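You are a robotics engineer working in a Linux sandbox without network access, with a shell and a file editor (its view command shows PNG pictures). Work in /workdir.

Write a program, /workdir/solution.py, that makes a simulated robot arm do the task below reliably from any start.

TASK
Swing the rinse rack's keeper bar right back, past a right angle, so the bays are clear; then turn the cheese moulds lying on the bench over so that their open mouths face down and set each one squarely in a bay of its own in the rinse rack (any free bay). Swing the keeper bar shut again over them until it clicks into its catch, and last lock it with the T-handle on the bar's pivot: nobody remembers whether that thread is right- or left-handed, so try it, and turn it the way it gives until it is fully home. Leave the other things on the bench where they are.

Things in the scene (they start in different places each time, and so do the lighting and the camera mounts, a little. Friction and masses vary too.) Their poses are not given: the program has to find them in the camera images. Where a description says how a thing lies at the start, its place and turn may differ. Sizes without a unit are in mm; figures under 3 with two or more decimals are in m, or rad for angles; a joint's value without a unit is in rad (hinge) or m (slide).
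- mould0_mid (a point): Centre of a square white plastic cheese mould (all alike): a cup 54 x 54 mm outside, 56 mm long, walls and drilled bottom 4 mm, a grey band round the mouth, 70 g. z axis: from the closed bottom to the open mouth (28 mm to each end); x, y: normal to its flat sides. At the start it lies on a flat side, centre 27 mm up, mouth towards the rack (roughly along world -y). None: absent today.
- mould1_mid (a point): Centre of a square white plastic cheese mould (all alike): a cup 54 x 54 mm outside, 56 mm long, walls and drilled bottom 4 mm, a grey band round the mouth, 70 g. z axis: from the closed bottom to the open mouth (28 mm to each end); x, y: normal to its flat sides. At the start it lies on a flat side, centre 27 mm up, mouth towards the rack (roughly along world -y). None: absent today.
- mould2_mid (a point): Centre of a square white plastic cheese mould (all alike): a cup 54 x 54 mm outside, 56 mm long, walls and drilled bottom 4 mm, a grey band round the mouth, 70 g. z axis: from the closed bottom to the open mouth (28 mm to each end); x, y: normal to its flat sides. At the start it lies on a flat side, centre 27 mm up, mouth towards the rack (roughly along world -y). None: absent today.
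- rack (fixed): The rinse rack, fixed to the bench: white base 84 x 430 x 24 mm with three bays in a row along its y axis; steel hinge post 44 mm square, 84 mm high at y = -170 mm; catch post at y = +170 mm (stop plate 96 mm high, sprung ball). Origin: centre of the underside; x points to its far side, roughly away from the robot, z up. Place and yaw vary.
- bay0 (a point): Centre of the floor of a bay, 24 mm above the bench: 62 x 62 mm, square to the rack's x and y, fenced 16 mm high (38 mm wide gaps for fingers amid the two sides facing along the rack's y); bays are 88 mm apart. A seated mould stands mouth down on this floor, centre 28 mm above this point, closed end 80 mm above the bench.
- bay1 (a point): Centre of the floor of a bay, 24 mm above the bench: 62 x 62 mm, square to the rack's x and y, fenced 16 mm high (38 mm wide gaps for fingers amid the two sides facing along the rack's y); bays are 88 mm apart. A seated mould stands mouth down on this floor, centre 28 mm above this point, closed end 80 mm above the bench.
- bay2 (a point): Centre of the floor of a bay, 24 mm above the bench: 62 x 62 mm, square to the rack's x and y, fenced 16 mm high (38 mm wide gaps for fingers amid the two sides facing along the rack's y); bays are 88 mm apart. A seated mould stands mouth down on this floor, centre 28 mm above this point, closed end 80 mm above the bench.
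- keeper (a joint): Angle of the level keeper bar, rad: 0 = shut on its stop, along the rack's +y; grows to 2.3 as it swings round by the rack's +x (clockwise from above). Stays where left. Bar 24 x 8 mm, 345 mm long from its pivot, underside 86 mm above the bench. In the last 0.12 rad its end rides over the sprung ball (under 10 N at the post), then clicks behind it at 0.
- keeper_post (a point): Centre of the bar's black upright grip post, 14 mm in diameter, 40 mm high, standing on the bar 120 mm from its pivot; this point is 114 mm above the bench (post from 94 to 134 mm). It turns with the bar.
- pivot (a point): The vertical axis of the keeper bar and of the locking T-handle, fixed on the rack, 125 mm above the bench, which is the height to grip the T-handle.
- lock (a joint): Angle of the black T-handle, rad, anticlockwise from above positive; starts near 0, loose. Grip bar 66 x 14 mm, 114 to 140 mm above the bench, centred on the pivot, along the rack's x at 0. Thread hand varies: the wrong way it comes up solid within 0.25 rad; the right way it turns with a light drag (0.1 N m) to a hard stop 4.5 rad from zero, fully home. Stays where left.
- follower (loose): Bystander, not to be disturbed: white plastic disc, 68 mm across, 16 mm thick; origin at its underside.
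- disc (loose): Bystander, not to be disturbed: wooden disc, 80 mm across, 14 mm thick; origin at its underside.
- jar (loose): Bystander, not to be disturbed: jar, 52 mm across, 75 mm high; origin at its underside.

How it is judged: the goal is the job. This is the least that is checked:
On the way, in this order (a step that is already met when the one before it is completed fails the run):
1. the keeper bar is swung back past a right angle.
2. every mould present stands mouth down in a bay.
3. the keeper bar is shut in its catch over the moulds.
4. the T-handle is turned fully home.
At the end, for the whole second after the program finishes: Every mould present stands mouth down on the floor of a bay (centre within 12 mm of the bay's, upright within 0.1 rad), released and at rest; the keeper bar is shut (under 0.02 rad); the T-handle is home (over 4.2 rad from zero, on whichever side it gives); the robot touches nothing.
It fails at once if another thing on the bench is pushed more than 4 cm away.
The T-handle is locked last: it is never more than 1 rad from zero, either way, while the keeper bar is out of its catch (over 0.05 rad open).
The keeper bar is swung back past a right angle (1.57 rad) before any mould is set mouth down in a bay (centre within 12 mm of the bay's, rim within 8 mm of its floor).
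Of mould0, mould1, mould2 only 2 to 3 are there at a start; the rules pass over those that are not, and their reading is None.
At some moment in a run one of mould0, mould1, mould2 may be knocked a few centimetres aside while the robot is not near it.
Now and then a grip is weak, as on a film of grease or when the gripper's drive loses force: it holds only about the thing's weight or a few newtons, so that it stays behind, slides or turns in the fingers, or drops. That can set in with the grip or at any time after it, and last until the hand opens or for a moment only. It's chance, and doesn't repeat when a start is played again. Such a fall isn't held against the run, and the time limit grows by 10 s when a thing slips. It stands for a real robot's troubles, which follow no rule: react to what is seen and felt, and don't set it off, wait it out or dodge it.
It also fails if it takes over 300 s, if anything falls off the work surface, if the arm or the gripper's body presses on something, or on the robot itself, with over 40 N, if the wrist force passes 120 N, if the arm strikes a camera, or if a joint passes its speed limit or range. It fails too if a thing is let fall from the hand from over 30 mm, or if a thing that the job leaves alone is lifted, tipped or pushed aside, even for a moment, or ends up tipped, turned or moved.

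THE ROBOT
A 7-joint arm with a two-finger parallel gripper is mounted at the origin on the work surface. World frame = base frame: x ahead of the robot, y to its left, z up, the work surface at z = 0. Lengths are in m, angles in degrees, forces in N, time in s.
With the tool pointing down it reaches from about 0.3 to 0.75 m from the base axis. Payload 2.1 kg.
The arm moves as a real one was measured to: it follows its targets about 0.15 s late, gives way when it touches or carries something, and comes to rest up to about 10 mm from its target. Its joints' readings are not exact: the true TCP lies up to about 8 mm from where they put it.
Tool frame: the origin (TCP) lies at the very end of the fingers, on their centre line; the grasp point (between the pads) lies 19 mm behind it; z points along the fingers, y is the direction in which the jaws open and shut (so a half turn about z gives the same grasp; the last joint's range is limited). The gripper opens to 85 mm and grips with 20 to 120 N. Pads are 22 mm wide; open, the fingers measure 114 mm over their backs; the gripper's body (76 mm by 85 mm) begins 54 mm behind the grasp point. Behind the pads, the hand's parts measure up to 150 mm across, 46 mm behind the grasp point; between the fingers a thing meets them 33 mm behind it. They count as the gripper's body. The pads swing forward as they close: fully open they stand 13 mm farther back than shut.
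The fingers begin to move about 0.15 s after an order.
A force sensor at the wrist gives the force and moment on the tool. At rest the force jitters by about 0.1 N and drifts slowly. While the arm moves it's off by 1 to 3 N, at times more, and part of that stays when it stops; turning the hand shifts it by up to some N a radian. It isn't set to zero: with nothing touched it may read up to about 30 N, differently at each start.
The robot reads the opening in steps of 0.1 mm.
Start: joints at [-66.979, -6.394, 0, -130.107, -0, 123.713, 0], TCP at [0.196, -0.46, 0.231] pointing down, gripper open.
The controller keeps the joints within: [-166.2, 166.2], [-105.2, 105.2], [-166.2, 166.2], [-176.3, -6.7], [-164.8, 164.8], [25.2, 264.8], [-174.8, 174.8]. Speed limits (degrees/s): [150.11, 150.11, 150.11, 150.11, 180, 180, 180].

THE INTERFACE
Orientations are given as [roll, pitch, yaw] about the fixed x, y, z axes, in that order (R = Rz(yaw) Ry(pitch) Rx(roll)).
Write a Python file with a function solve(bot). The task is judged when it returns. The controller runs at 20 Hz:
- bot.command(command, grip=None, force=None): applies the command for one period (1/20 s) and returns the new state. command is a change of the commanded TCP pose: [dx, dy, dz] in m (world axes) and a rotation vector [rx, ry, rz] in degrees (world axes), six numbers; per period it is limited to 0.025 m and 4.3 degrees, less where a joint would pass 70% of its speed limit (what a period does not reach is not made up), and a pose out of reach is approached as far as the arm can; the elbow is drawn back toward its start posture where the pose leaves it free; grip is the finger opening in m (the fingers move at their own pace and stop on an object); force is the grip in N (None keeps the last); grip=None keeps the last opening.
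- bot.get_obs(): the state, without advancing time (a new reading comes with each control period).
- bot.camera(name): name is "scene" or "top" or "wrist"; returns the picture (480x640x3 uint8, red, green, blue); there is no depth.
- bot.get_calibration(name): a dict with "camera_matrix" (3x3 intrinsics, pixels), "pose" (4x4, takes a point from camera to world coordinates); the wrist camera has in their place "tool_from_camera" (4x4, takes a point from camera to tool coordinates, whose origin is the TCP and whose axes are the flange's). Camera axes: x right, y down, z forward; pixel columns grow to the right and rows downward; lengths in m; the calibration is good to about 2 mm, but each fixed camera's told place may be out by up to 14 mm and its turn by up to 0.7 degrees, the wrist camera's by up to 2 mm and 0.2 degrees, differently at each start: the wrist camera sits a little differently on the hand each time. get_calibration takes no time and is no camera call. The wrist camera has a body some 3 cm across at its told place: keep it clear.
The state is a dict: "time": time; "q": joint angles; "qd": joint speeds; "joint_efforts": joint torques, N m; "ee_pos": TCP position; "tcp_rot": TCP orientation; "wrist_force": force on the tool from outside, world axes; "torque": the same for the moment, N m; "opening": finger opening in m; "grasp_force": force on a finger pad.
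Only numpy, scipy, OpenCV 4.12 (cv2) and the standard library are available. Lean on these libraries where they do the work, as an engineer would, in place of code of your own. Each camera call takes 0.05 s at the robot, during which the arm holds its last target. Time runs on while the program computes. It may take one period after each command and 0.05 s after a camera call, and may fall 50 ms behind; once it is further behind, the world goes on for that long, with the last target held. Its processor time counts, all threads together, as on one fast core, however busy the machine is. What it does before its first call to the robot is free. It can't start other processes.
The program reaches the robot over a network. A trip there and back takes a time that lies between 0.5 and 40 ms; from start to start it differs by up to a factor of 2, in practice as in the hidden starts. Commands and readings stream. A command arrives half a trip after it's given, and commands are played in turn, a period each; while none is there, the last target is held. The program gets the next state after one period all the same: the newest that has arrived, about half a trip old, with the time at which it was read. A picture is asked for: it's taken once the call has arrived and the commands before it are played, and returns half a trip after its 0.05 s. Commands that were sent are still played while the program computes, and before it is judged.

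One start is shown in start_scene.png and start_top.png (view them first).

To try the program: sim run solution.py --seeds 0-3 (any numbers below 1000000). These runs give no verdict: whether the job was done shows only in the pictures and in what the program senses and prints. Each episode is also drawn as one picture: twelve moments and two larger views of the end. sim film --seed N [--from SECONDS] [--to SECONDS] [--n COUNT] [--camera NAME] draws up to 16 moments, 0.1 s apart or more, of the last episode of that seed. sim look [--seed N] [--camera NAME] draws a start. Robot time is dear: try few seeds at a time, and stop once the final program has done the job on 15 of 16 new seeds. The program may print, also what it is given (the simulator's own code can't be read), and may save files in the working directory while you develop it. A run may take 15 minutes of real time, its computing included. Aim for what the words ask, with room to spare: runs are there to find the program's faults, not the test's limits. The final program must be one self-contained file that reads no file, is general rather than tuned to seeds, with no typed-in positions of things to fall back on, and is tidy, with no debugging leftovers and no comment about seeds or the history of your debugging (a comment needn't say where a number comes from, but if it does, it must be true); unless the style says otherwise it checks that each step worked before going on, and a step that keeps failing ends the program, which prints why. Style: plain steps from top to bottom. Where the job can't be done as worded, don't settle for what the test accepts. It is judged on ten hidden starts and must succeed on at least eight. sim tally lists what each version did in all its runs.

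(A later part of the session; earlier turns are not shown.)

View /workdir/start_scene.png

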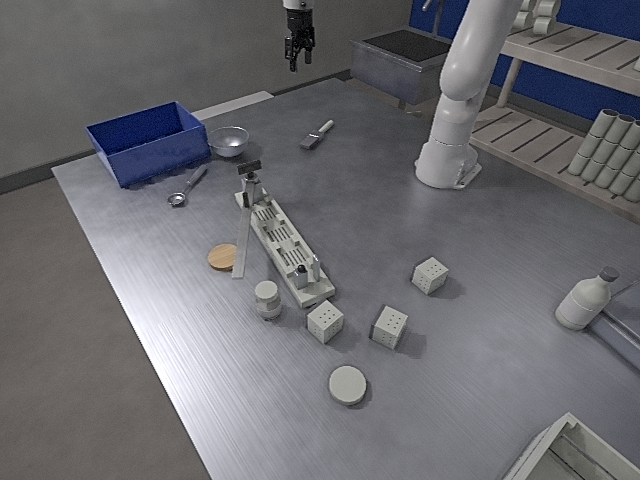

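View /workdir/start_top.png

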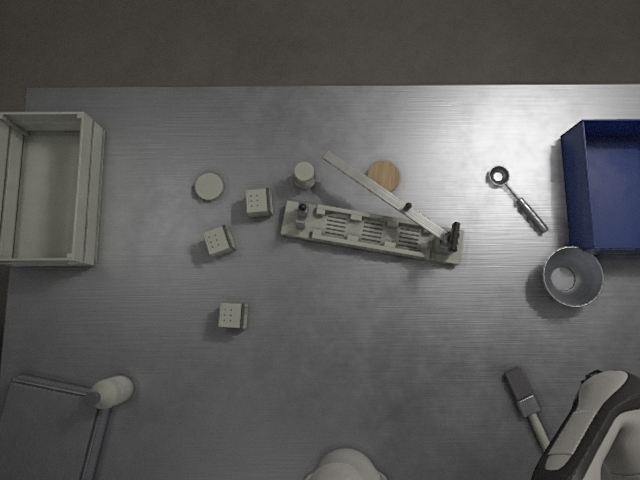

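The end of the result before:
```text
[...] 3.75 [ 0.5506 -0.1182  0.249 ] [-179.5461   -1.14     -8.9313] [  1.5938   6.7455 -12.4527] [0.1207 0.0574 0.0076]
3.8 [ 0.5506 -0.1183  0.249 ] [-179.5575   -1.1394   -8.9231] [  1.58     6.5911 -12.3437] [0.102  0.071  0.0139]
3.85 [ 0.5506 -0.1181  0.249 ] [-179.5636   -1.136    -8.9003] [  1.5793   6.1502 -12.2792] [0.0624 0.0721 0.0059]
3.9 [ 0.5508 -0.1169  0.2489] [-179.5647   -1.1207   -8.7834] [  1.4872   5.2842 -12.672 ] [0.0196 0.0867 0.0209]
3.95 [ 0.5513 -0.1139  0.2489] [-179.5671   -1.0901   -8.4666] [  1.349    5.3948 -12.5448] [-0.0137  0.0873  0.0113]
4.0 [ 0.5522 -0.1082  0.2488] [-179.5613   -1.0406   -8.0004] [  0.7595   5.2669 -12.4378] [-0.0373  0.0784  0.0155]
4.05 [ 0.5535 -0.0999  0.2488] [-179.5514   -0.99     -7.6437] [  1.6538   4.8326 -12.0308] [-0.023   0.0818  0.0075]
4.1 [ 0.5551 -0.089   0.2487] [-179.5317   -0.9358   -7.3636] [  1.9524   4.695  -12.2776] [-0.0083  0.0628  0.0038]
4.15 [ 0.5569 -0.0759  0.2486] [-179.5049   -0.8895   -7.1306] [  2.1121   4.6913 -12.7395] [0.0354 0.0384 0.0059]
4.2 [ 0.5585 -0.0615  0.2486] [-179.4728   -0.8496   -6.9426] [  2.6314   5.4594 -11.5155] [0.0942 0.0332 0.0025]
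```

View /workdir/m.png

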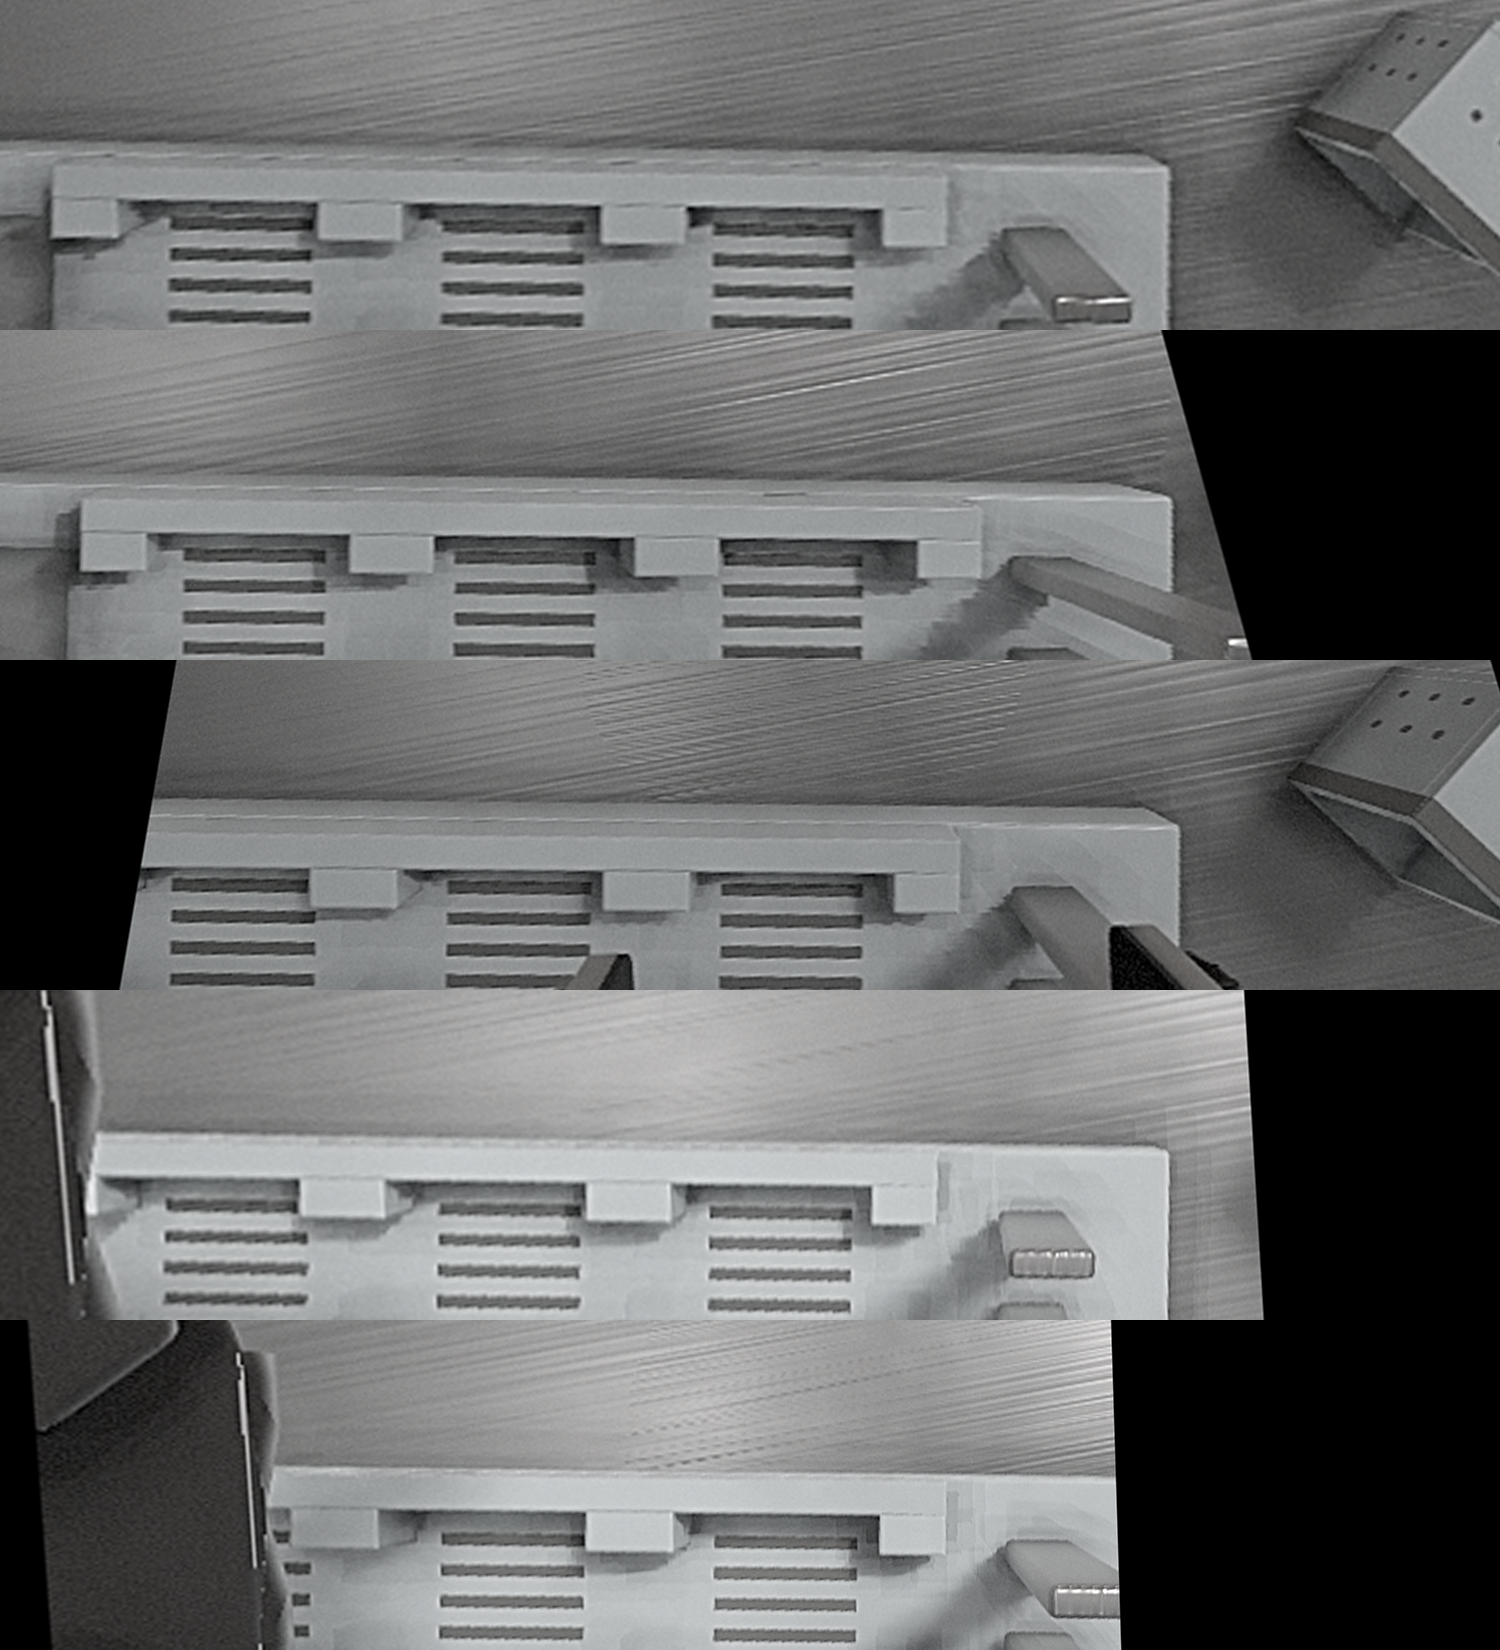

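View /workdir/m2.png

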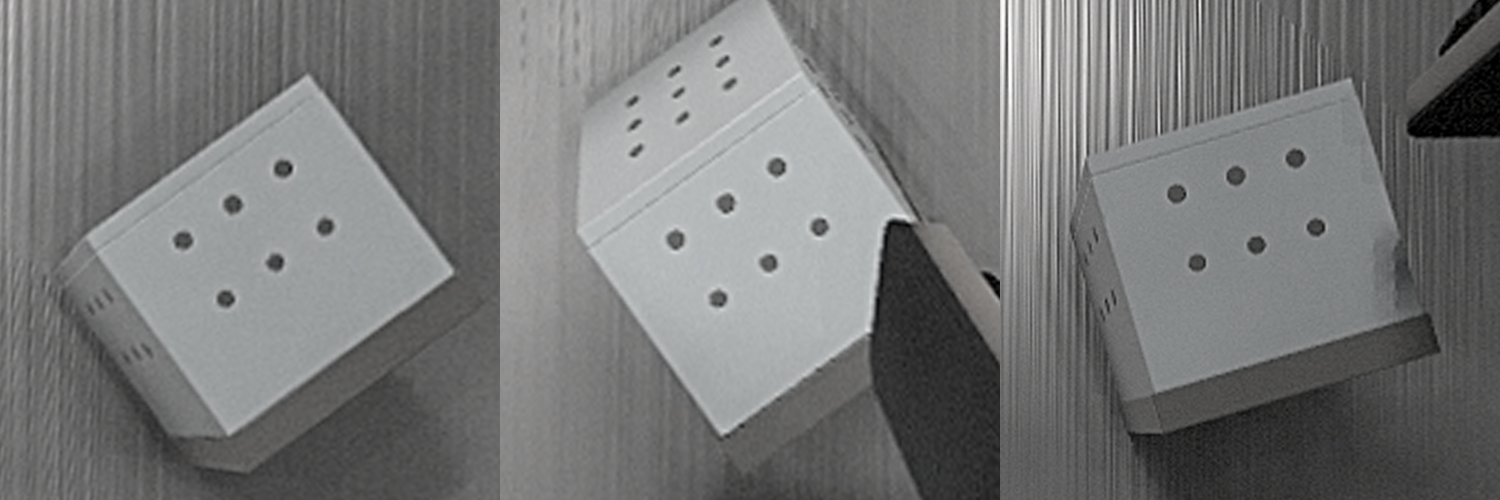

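```bash
cd /workdir; mkdir -p tops; for s in $(seq 0 39); do f=$(sim look --seed $s --camera top | awk '{print $2}'); cp $f tops/$s.png; done; python3 -c "
import cv2,numpy as np
im=[cv2.imread(f'tops/{i}.png')[70:430,80:560] for i in range(40)]
cv2.imwrite('m.png',np.vstack([np.hstack(im[i:i+4]) for i in range(0,20,4)]))
cv2.imwrite('m2.png',np.vstack([np.hstack(im[i:i+4]) for i in range(20,40,4)]))"
```

View /workdir/m.png

View /workdir/m2.png

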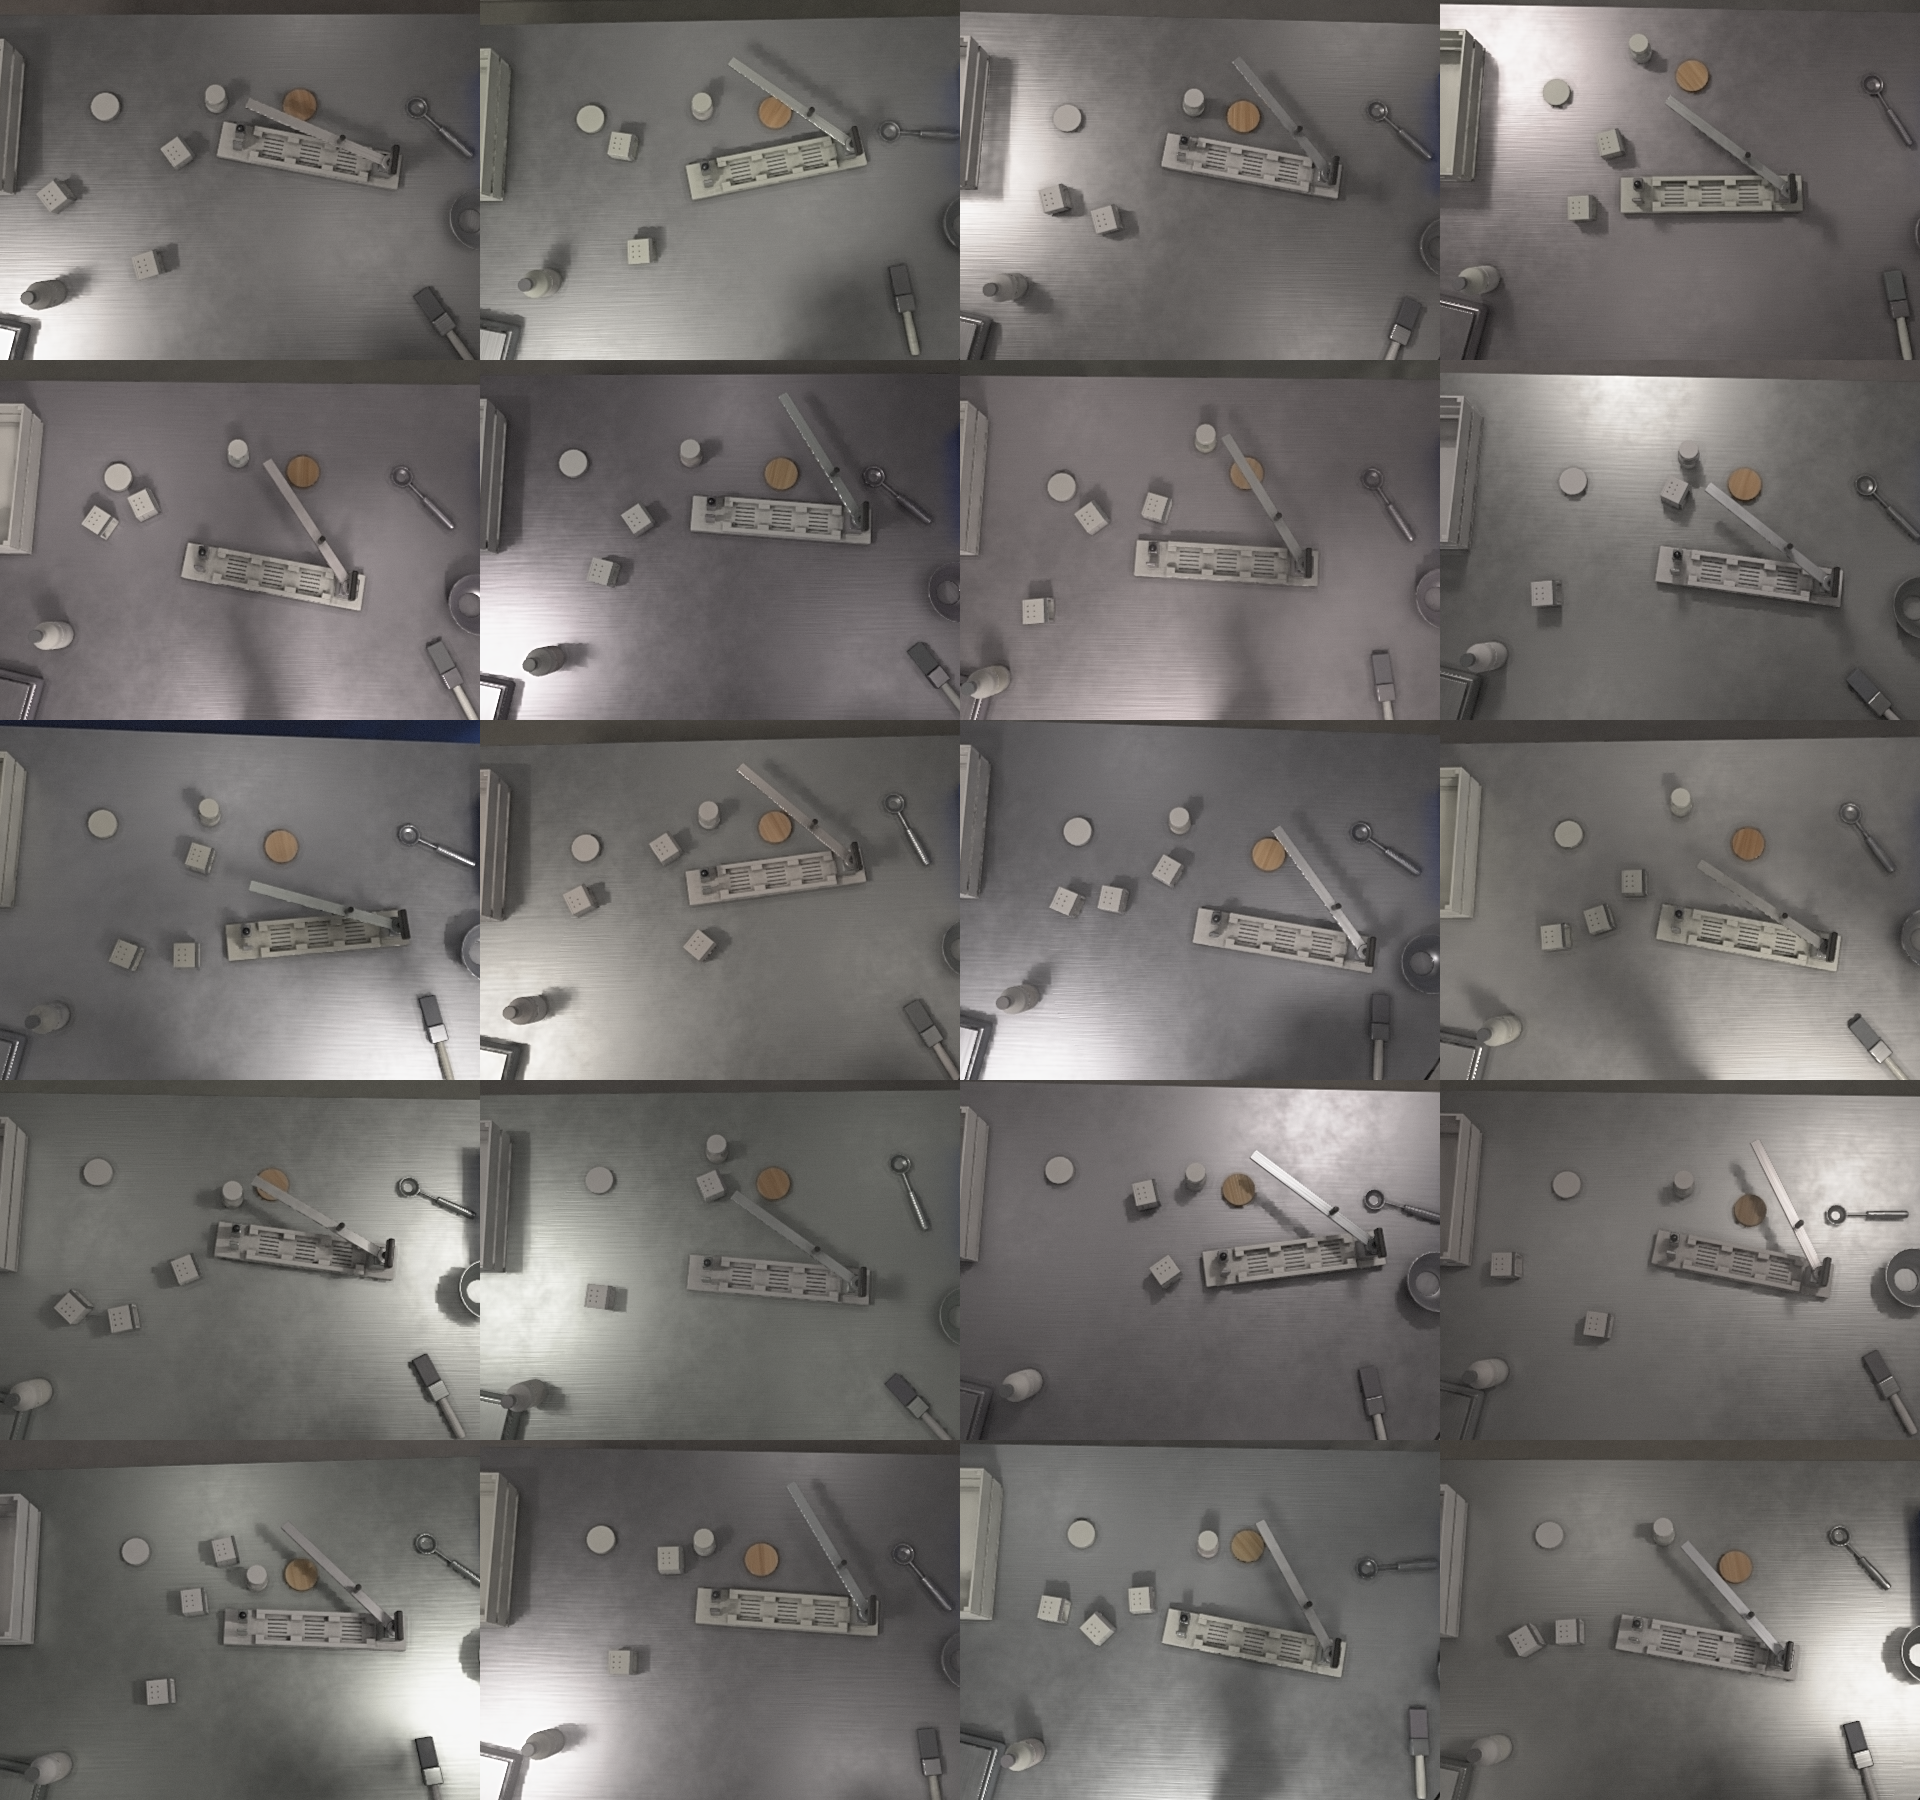

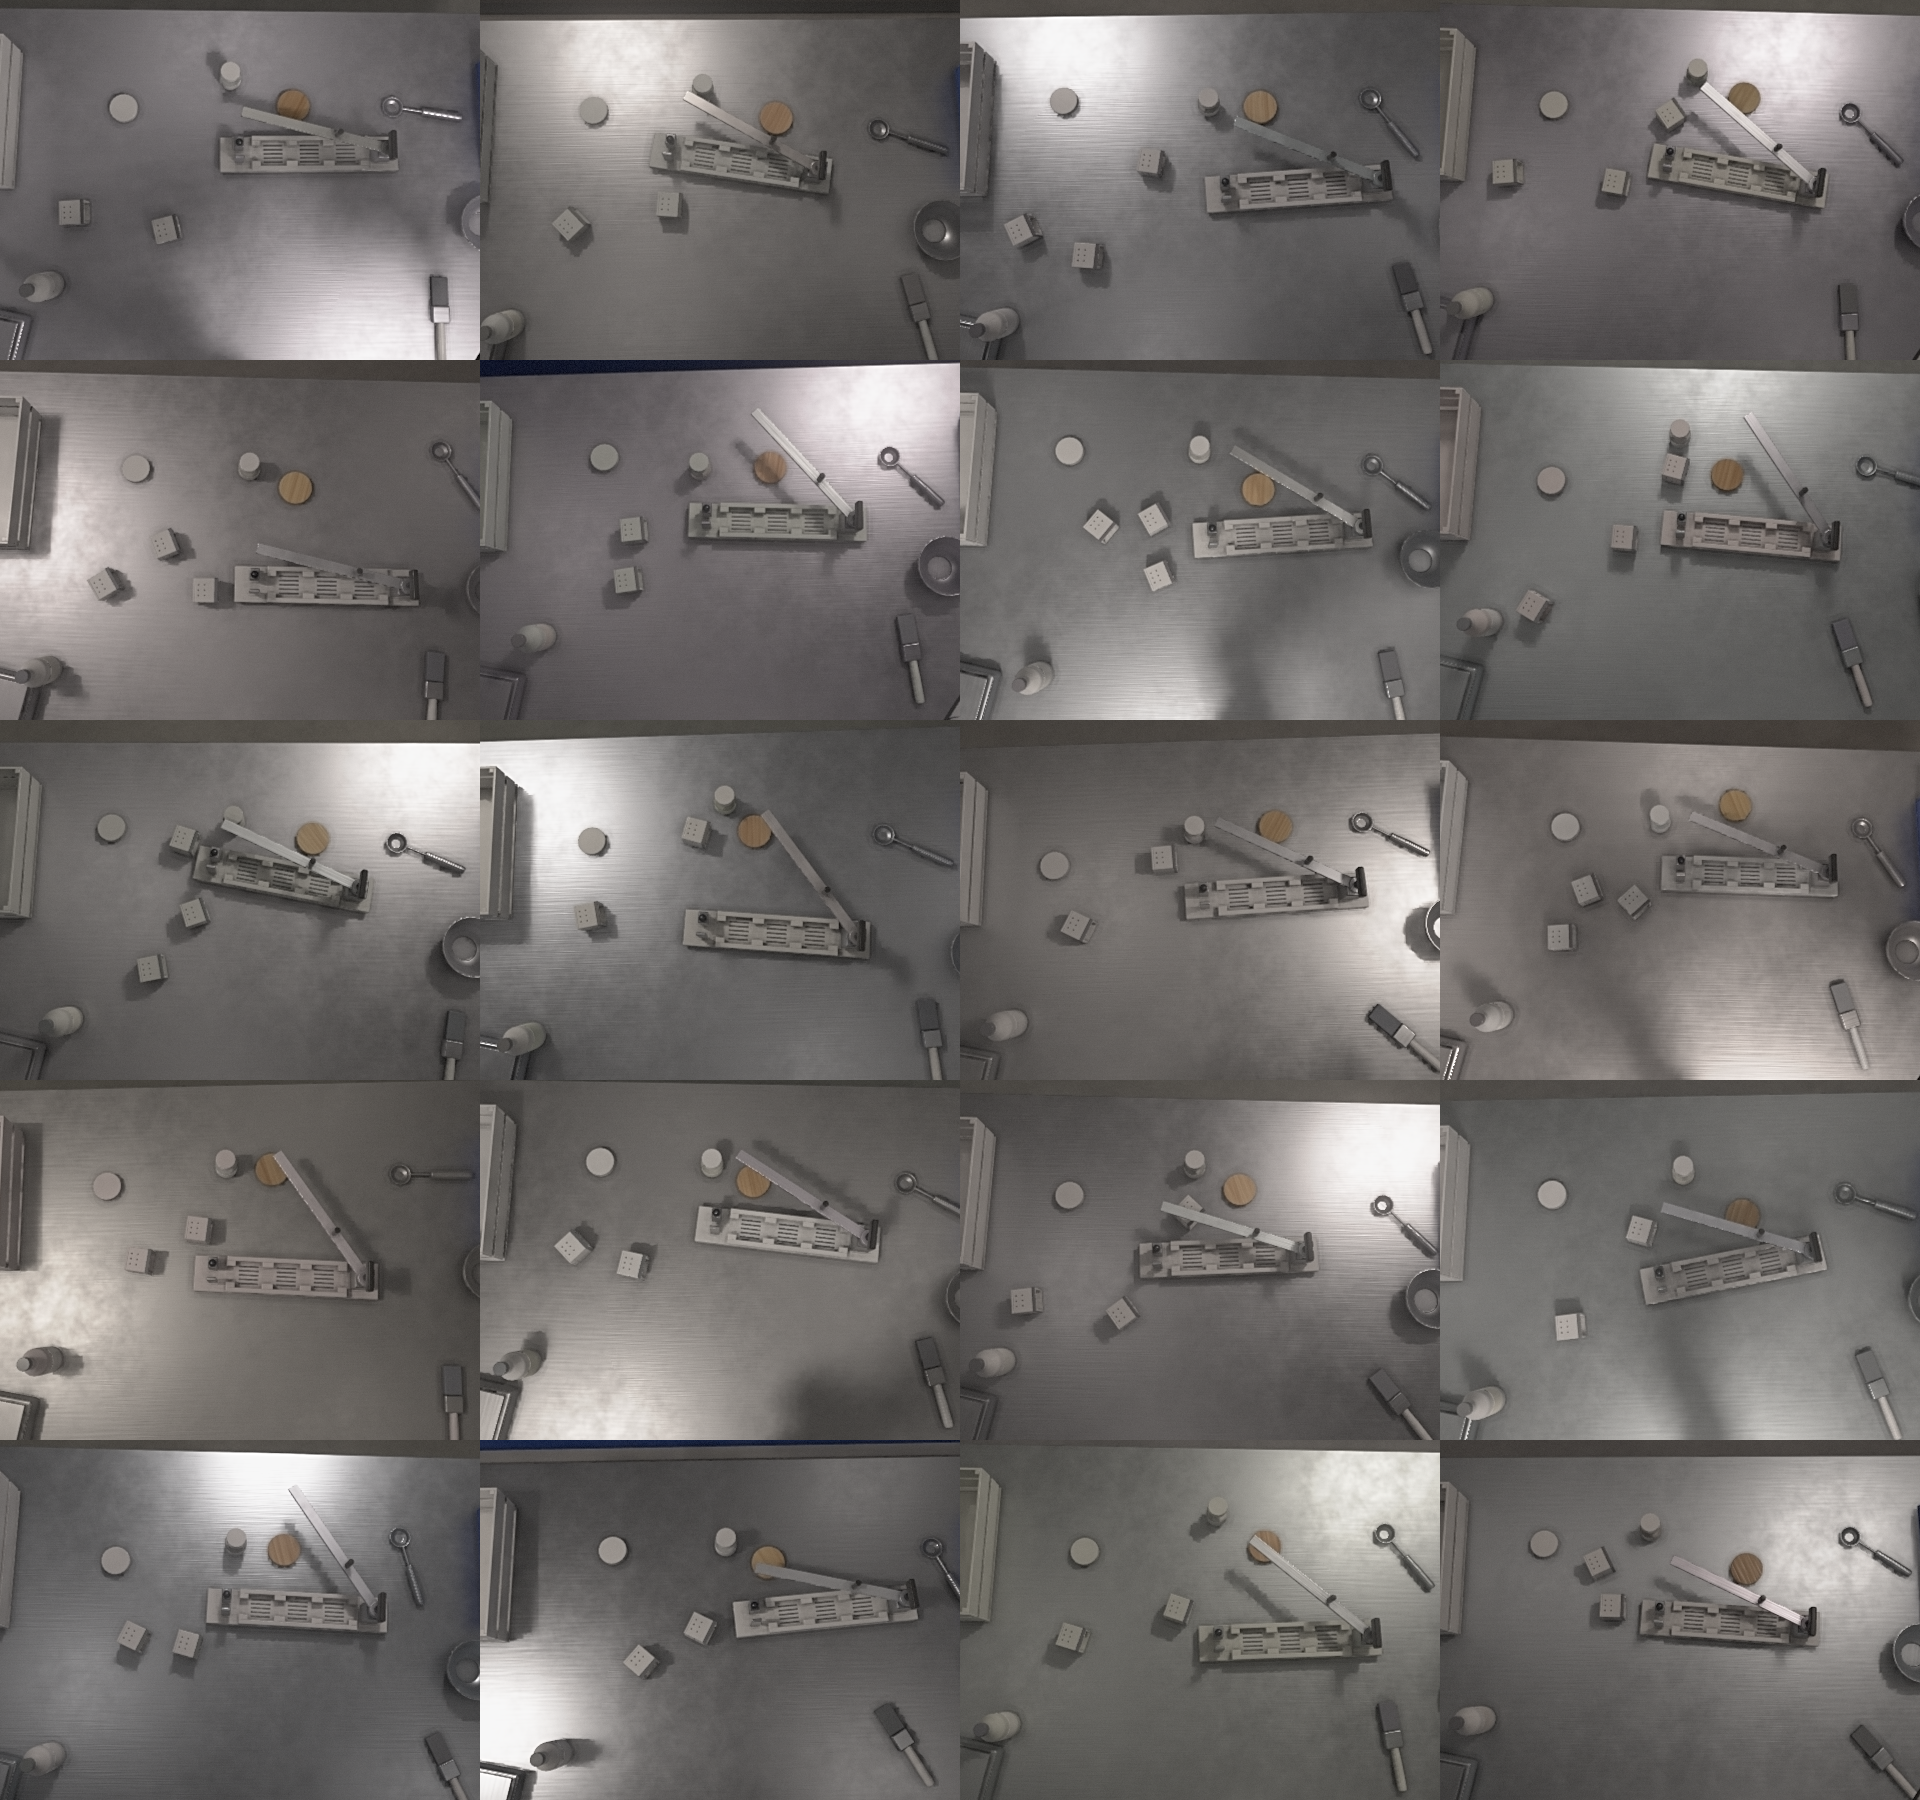

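```bash
cd /workdir; cat > kin.py <<'E'
from dev import *
A=[0,0,0,.0825,-.0825,0,.088];D=[.333,0,.316,0,.384,0,.2804];AL=np.radians([0,-90,90,90,-90,90,90])
def fk(q):
    T=np.eye(4);F=[]
    for i in range(7):
        c,s=np.cos(q[i]),np.sin(q[i]);ca,sa=np.cos(AL[i]),np.sin(AL[i])
        T=T@np.array([[c,-s,0,A[i]],[s*ca,c*ca,-sa,-sa*D[i]],[s*sa,c*sa,ca,ca*D[i]],[0,0,0,1]]);F.append(T)
    return np.array(F)
def ik(p,pitch,yaw):
    R=Rot.from_euler('xyz',[180,pitch,yaw],degrees=True);b=np.arctan2(p[1],p[0])
    q=np.array([b,.2,0,-2.2,0,2.4,b-np.radians(yaw)])
    for i in range(40):
        F=fk(q);z=F[:,:3,2];J=np.c_[np.cross(z,F[-1,:3,3]-F[:,:3,3]),z].T;J[:,2]=0
        e=np.r_[p-F[-1,:3,3],(R*Rot.from_matrix(F[-1,:3,:3]).inv()).as_rotvec()]
        d=np.linalg.pinv(J,1e-3)@e;q+=d*min(1,.3/abs(d).max())
    return np.degrees(q).round(),round(np.linalg.norm(e),4),F[4,:3,3]
if __name__=='__main__':
  for p in [(.3,.0),(.3,.12),(.36,.05),(.42,.1),(.3,.22)]:
    for yaw in (75,90,105,120): print(p,yaw,*ik(np.r_[p,.03],-57,yaw))
  for p in [(.33,.2),(.33,.4),(.66,.15),(.6,.4)]:
    for yaw in (55,90,125): print(p,yaw,*ik(np.r_[p,.03],33,yaw))
E
python3 kin.py; python3 - <<'E'
from dev import *
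cal,shots,log=pickle.load(open('d/ex2_503.pkl','rb'))
w=[s[1] for s in shots if s[0]=='wrist']
top,sc=shots[0][1],shots[1][1]
z=lambda im,x,y,n=120:cv2.resize(im[y:y+n,x:x+n,::-1],(600,600),interpolation=cv2.INTER_CUBIC)
cv2.imwrite('m.png',np.vstack([np.hstack([z(top,70,300),z(sc,490,230),z(w[0],480,260)]),np.hstack([z(w[7],360,20),z(w[2],20,250),z(sc,210,220)])]))
E
```

View /workdir/m.png

```text
(0.3, 0.0) 75 [ -37.   13.   -0. -157.   63.  119. -170.] 0.0 [ 0.2369 -0.1777  0.2554]
(0.3, 0.0) 90 [ -34.   17.   -0. -150.   50.  115. -168.] 0.0 [ 0.2818 -0.1883  0.2549]
(0.3, 0.0) 105 [ -30.   21.    0. -142.   40.  111. -167.] 0.0 [ 0.3301 -0.187   0.2547]
(0.3, 0.0) 120 [ -24.   24.    0. -135.   30.  106. -168.] 0.0 [ 0.3782 -0.1722  0.2549]
(0.3, 0.12) 75 [ -14.    9.   -0. -165.   88.  123. -174.] 0.0 [ 0.2425 -0.0587  0.2561]
(0.3, 0.12) 90 [ -13.   13.    0. -158.   71.  121. -170.] 0.0 [ 0.2847 -0.068   0.2554]
(0.3, 0.12) 105 [ -11.   17.    0. -150.   57.  117. -167.] 0.0 [ 0.33   -0.067   0.2547]
(0.3, 0.12) 120 [  -8.   21.    0. -142.   45.  112. -166.] 0.0 [ 0.3758 -0.0541  0.2543]
(0.36, 0.05) 75 [ -23.   15.    0. -153.   75.  121. -167.] 0.0 [ 0.2924 -0.127   0.2547]
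(0.36, 0.05) 90 [ -22.   20.    0. -145.   60.  116. -164.] 0.0 [ 0.3363 -0.139   0.2538]
(0.36, 0.05) 105 [ -20.   24.   -0. -137.   47.  111. -163.] 0.0 [ 0.3843 -0.1395  0.2533]
(0.36, 0.05) 120 [ -16.   28.    0. -128.   37.  105. -163.] 0.0 [ 0.4329 -0.1264  0.2534]
(0.42, 0.1) 75 [ -12.   19.    0. -147.   83.  122. -163.] 0.0 [ 0.3463 -0.0762  0.2533]
(0.42, 0.1) 90 [ -13.   23.   -0. -138.   67.  117. -160.] 0.0 [ 0.3897 -0.0902  0.252 ]
(0.42, 0.1) 105 [ -12.   28.    0. -129.   53.  111. -158.] 0.0 [ 0.4378 -0.0926  0.2512]
(0.42, 0.1) 120 [  -9.   33.    0. -119.   42.  103. -158.] 0.0 [ 0.4871 -0.0814  0.2513]
(0.3, 0.22) 75 [  10.    9.    0. -166.  112.  125. -175.] 0.0 [0.2434 0.0411 0.2562]
(0.3, 0.22) 90 [   6.   13.   -0. -159.   91.  124. -170.] 0.0 [0.2848 0.032  0.2554]
(0.3, 0.22) 105 [   6.   17.    0. -151.   73.  120. -166.] 0.0 [0.3285 0.0323 0.2544]
(0.3, 0.22) 120 [   7.   21.   -0. -143.   59.  115. -164.] 0.0 [0.373  0.0437 0.2535]
(0.33, 0.2) 55 [  37.   21.   -0. -129.  -11.  117.  -10.] 0.0 [0.3632 0.2745 0.3123]
(0.33, 0.2) 90 [  44.   16.   -0. -138.  -29.  125.  -23.] 0.0 [0.2951 0.285  0.3092]
(0.33, 0.2) 125 [  46.    8.   -0. -150.  -53.  138.  -32.] 0.0 [0.2397 0.247  0.3057]
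(0.33, 0.4) 55 [ 51.  40.  -0. -95.  -2. 102.  -3.] 0.0 [0.3721 0.467  0.313 ]
(0.33, 0.4) 90 [  58.   36.    0. -103.  -18.  109.  -22.] 0.0 [0.2977 0.4841 0.3097]
(0.33, 0.4) 125 [  62.   28.    0. -118.  -35.  124.  -37.] 0.0 [0.2332 0.4465 0.3036]
(0.66, 0.15) 55 [ 21.  75.   0. -31. -18.  79. -34.] 0.0 [0.6724 0.2527 0.3051]
(0.66, 0.15) 90 [ 23.  50.  -0. -79. -32. 111. -50.] 0.0 [0.5927 0.2552 0.296 ]
(0.66, 0.15) 125 [  21.   38.   -0. -103.  -51.  137.  -64.] 0.0 [0.5261 0.2033 0.2861]
(0.6, 0.4) 55 [ 38.  79.  -0. -23.  -9.  71. -18.] 0.0774 [0.5664 0.4351 0.313 ]
(0.6, 0.4) 90 [ 43.  80.   0. -23. -23.  80. -46.] 0.0235 [0.524  0.4847 0.3009]
(0.6, 0.4) 125 [ 44.  52.  -0. -76. -37. 117. -60.] 0.0 [0.4706 0.4514 0.2888]
```

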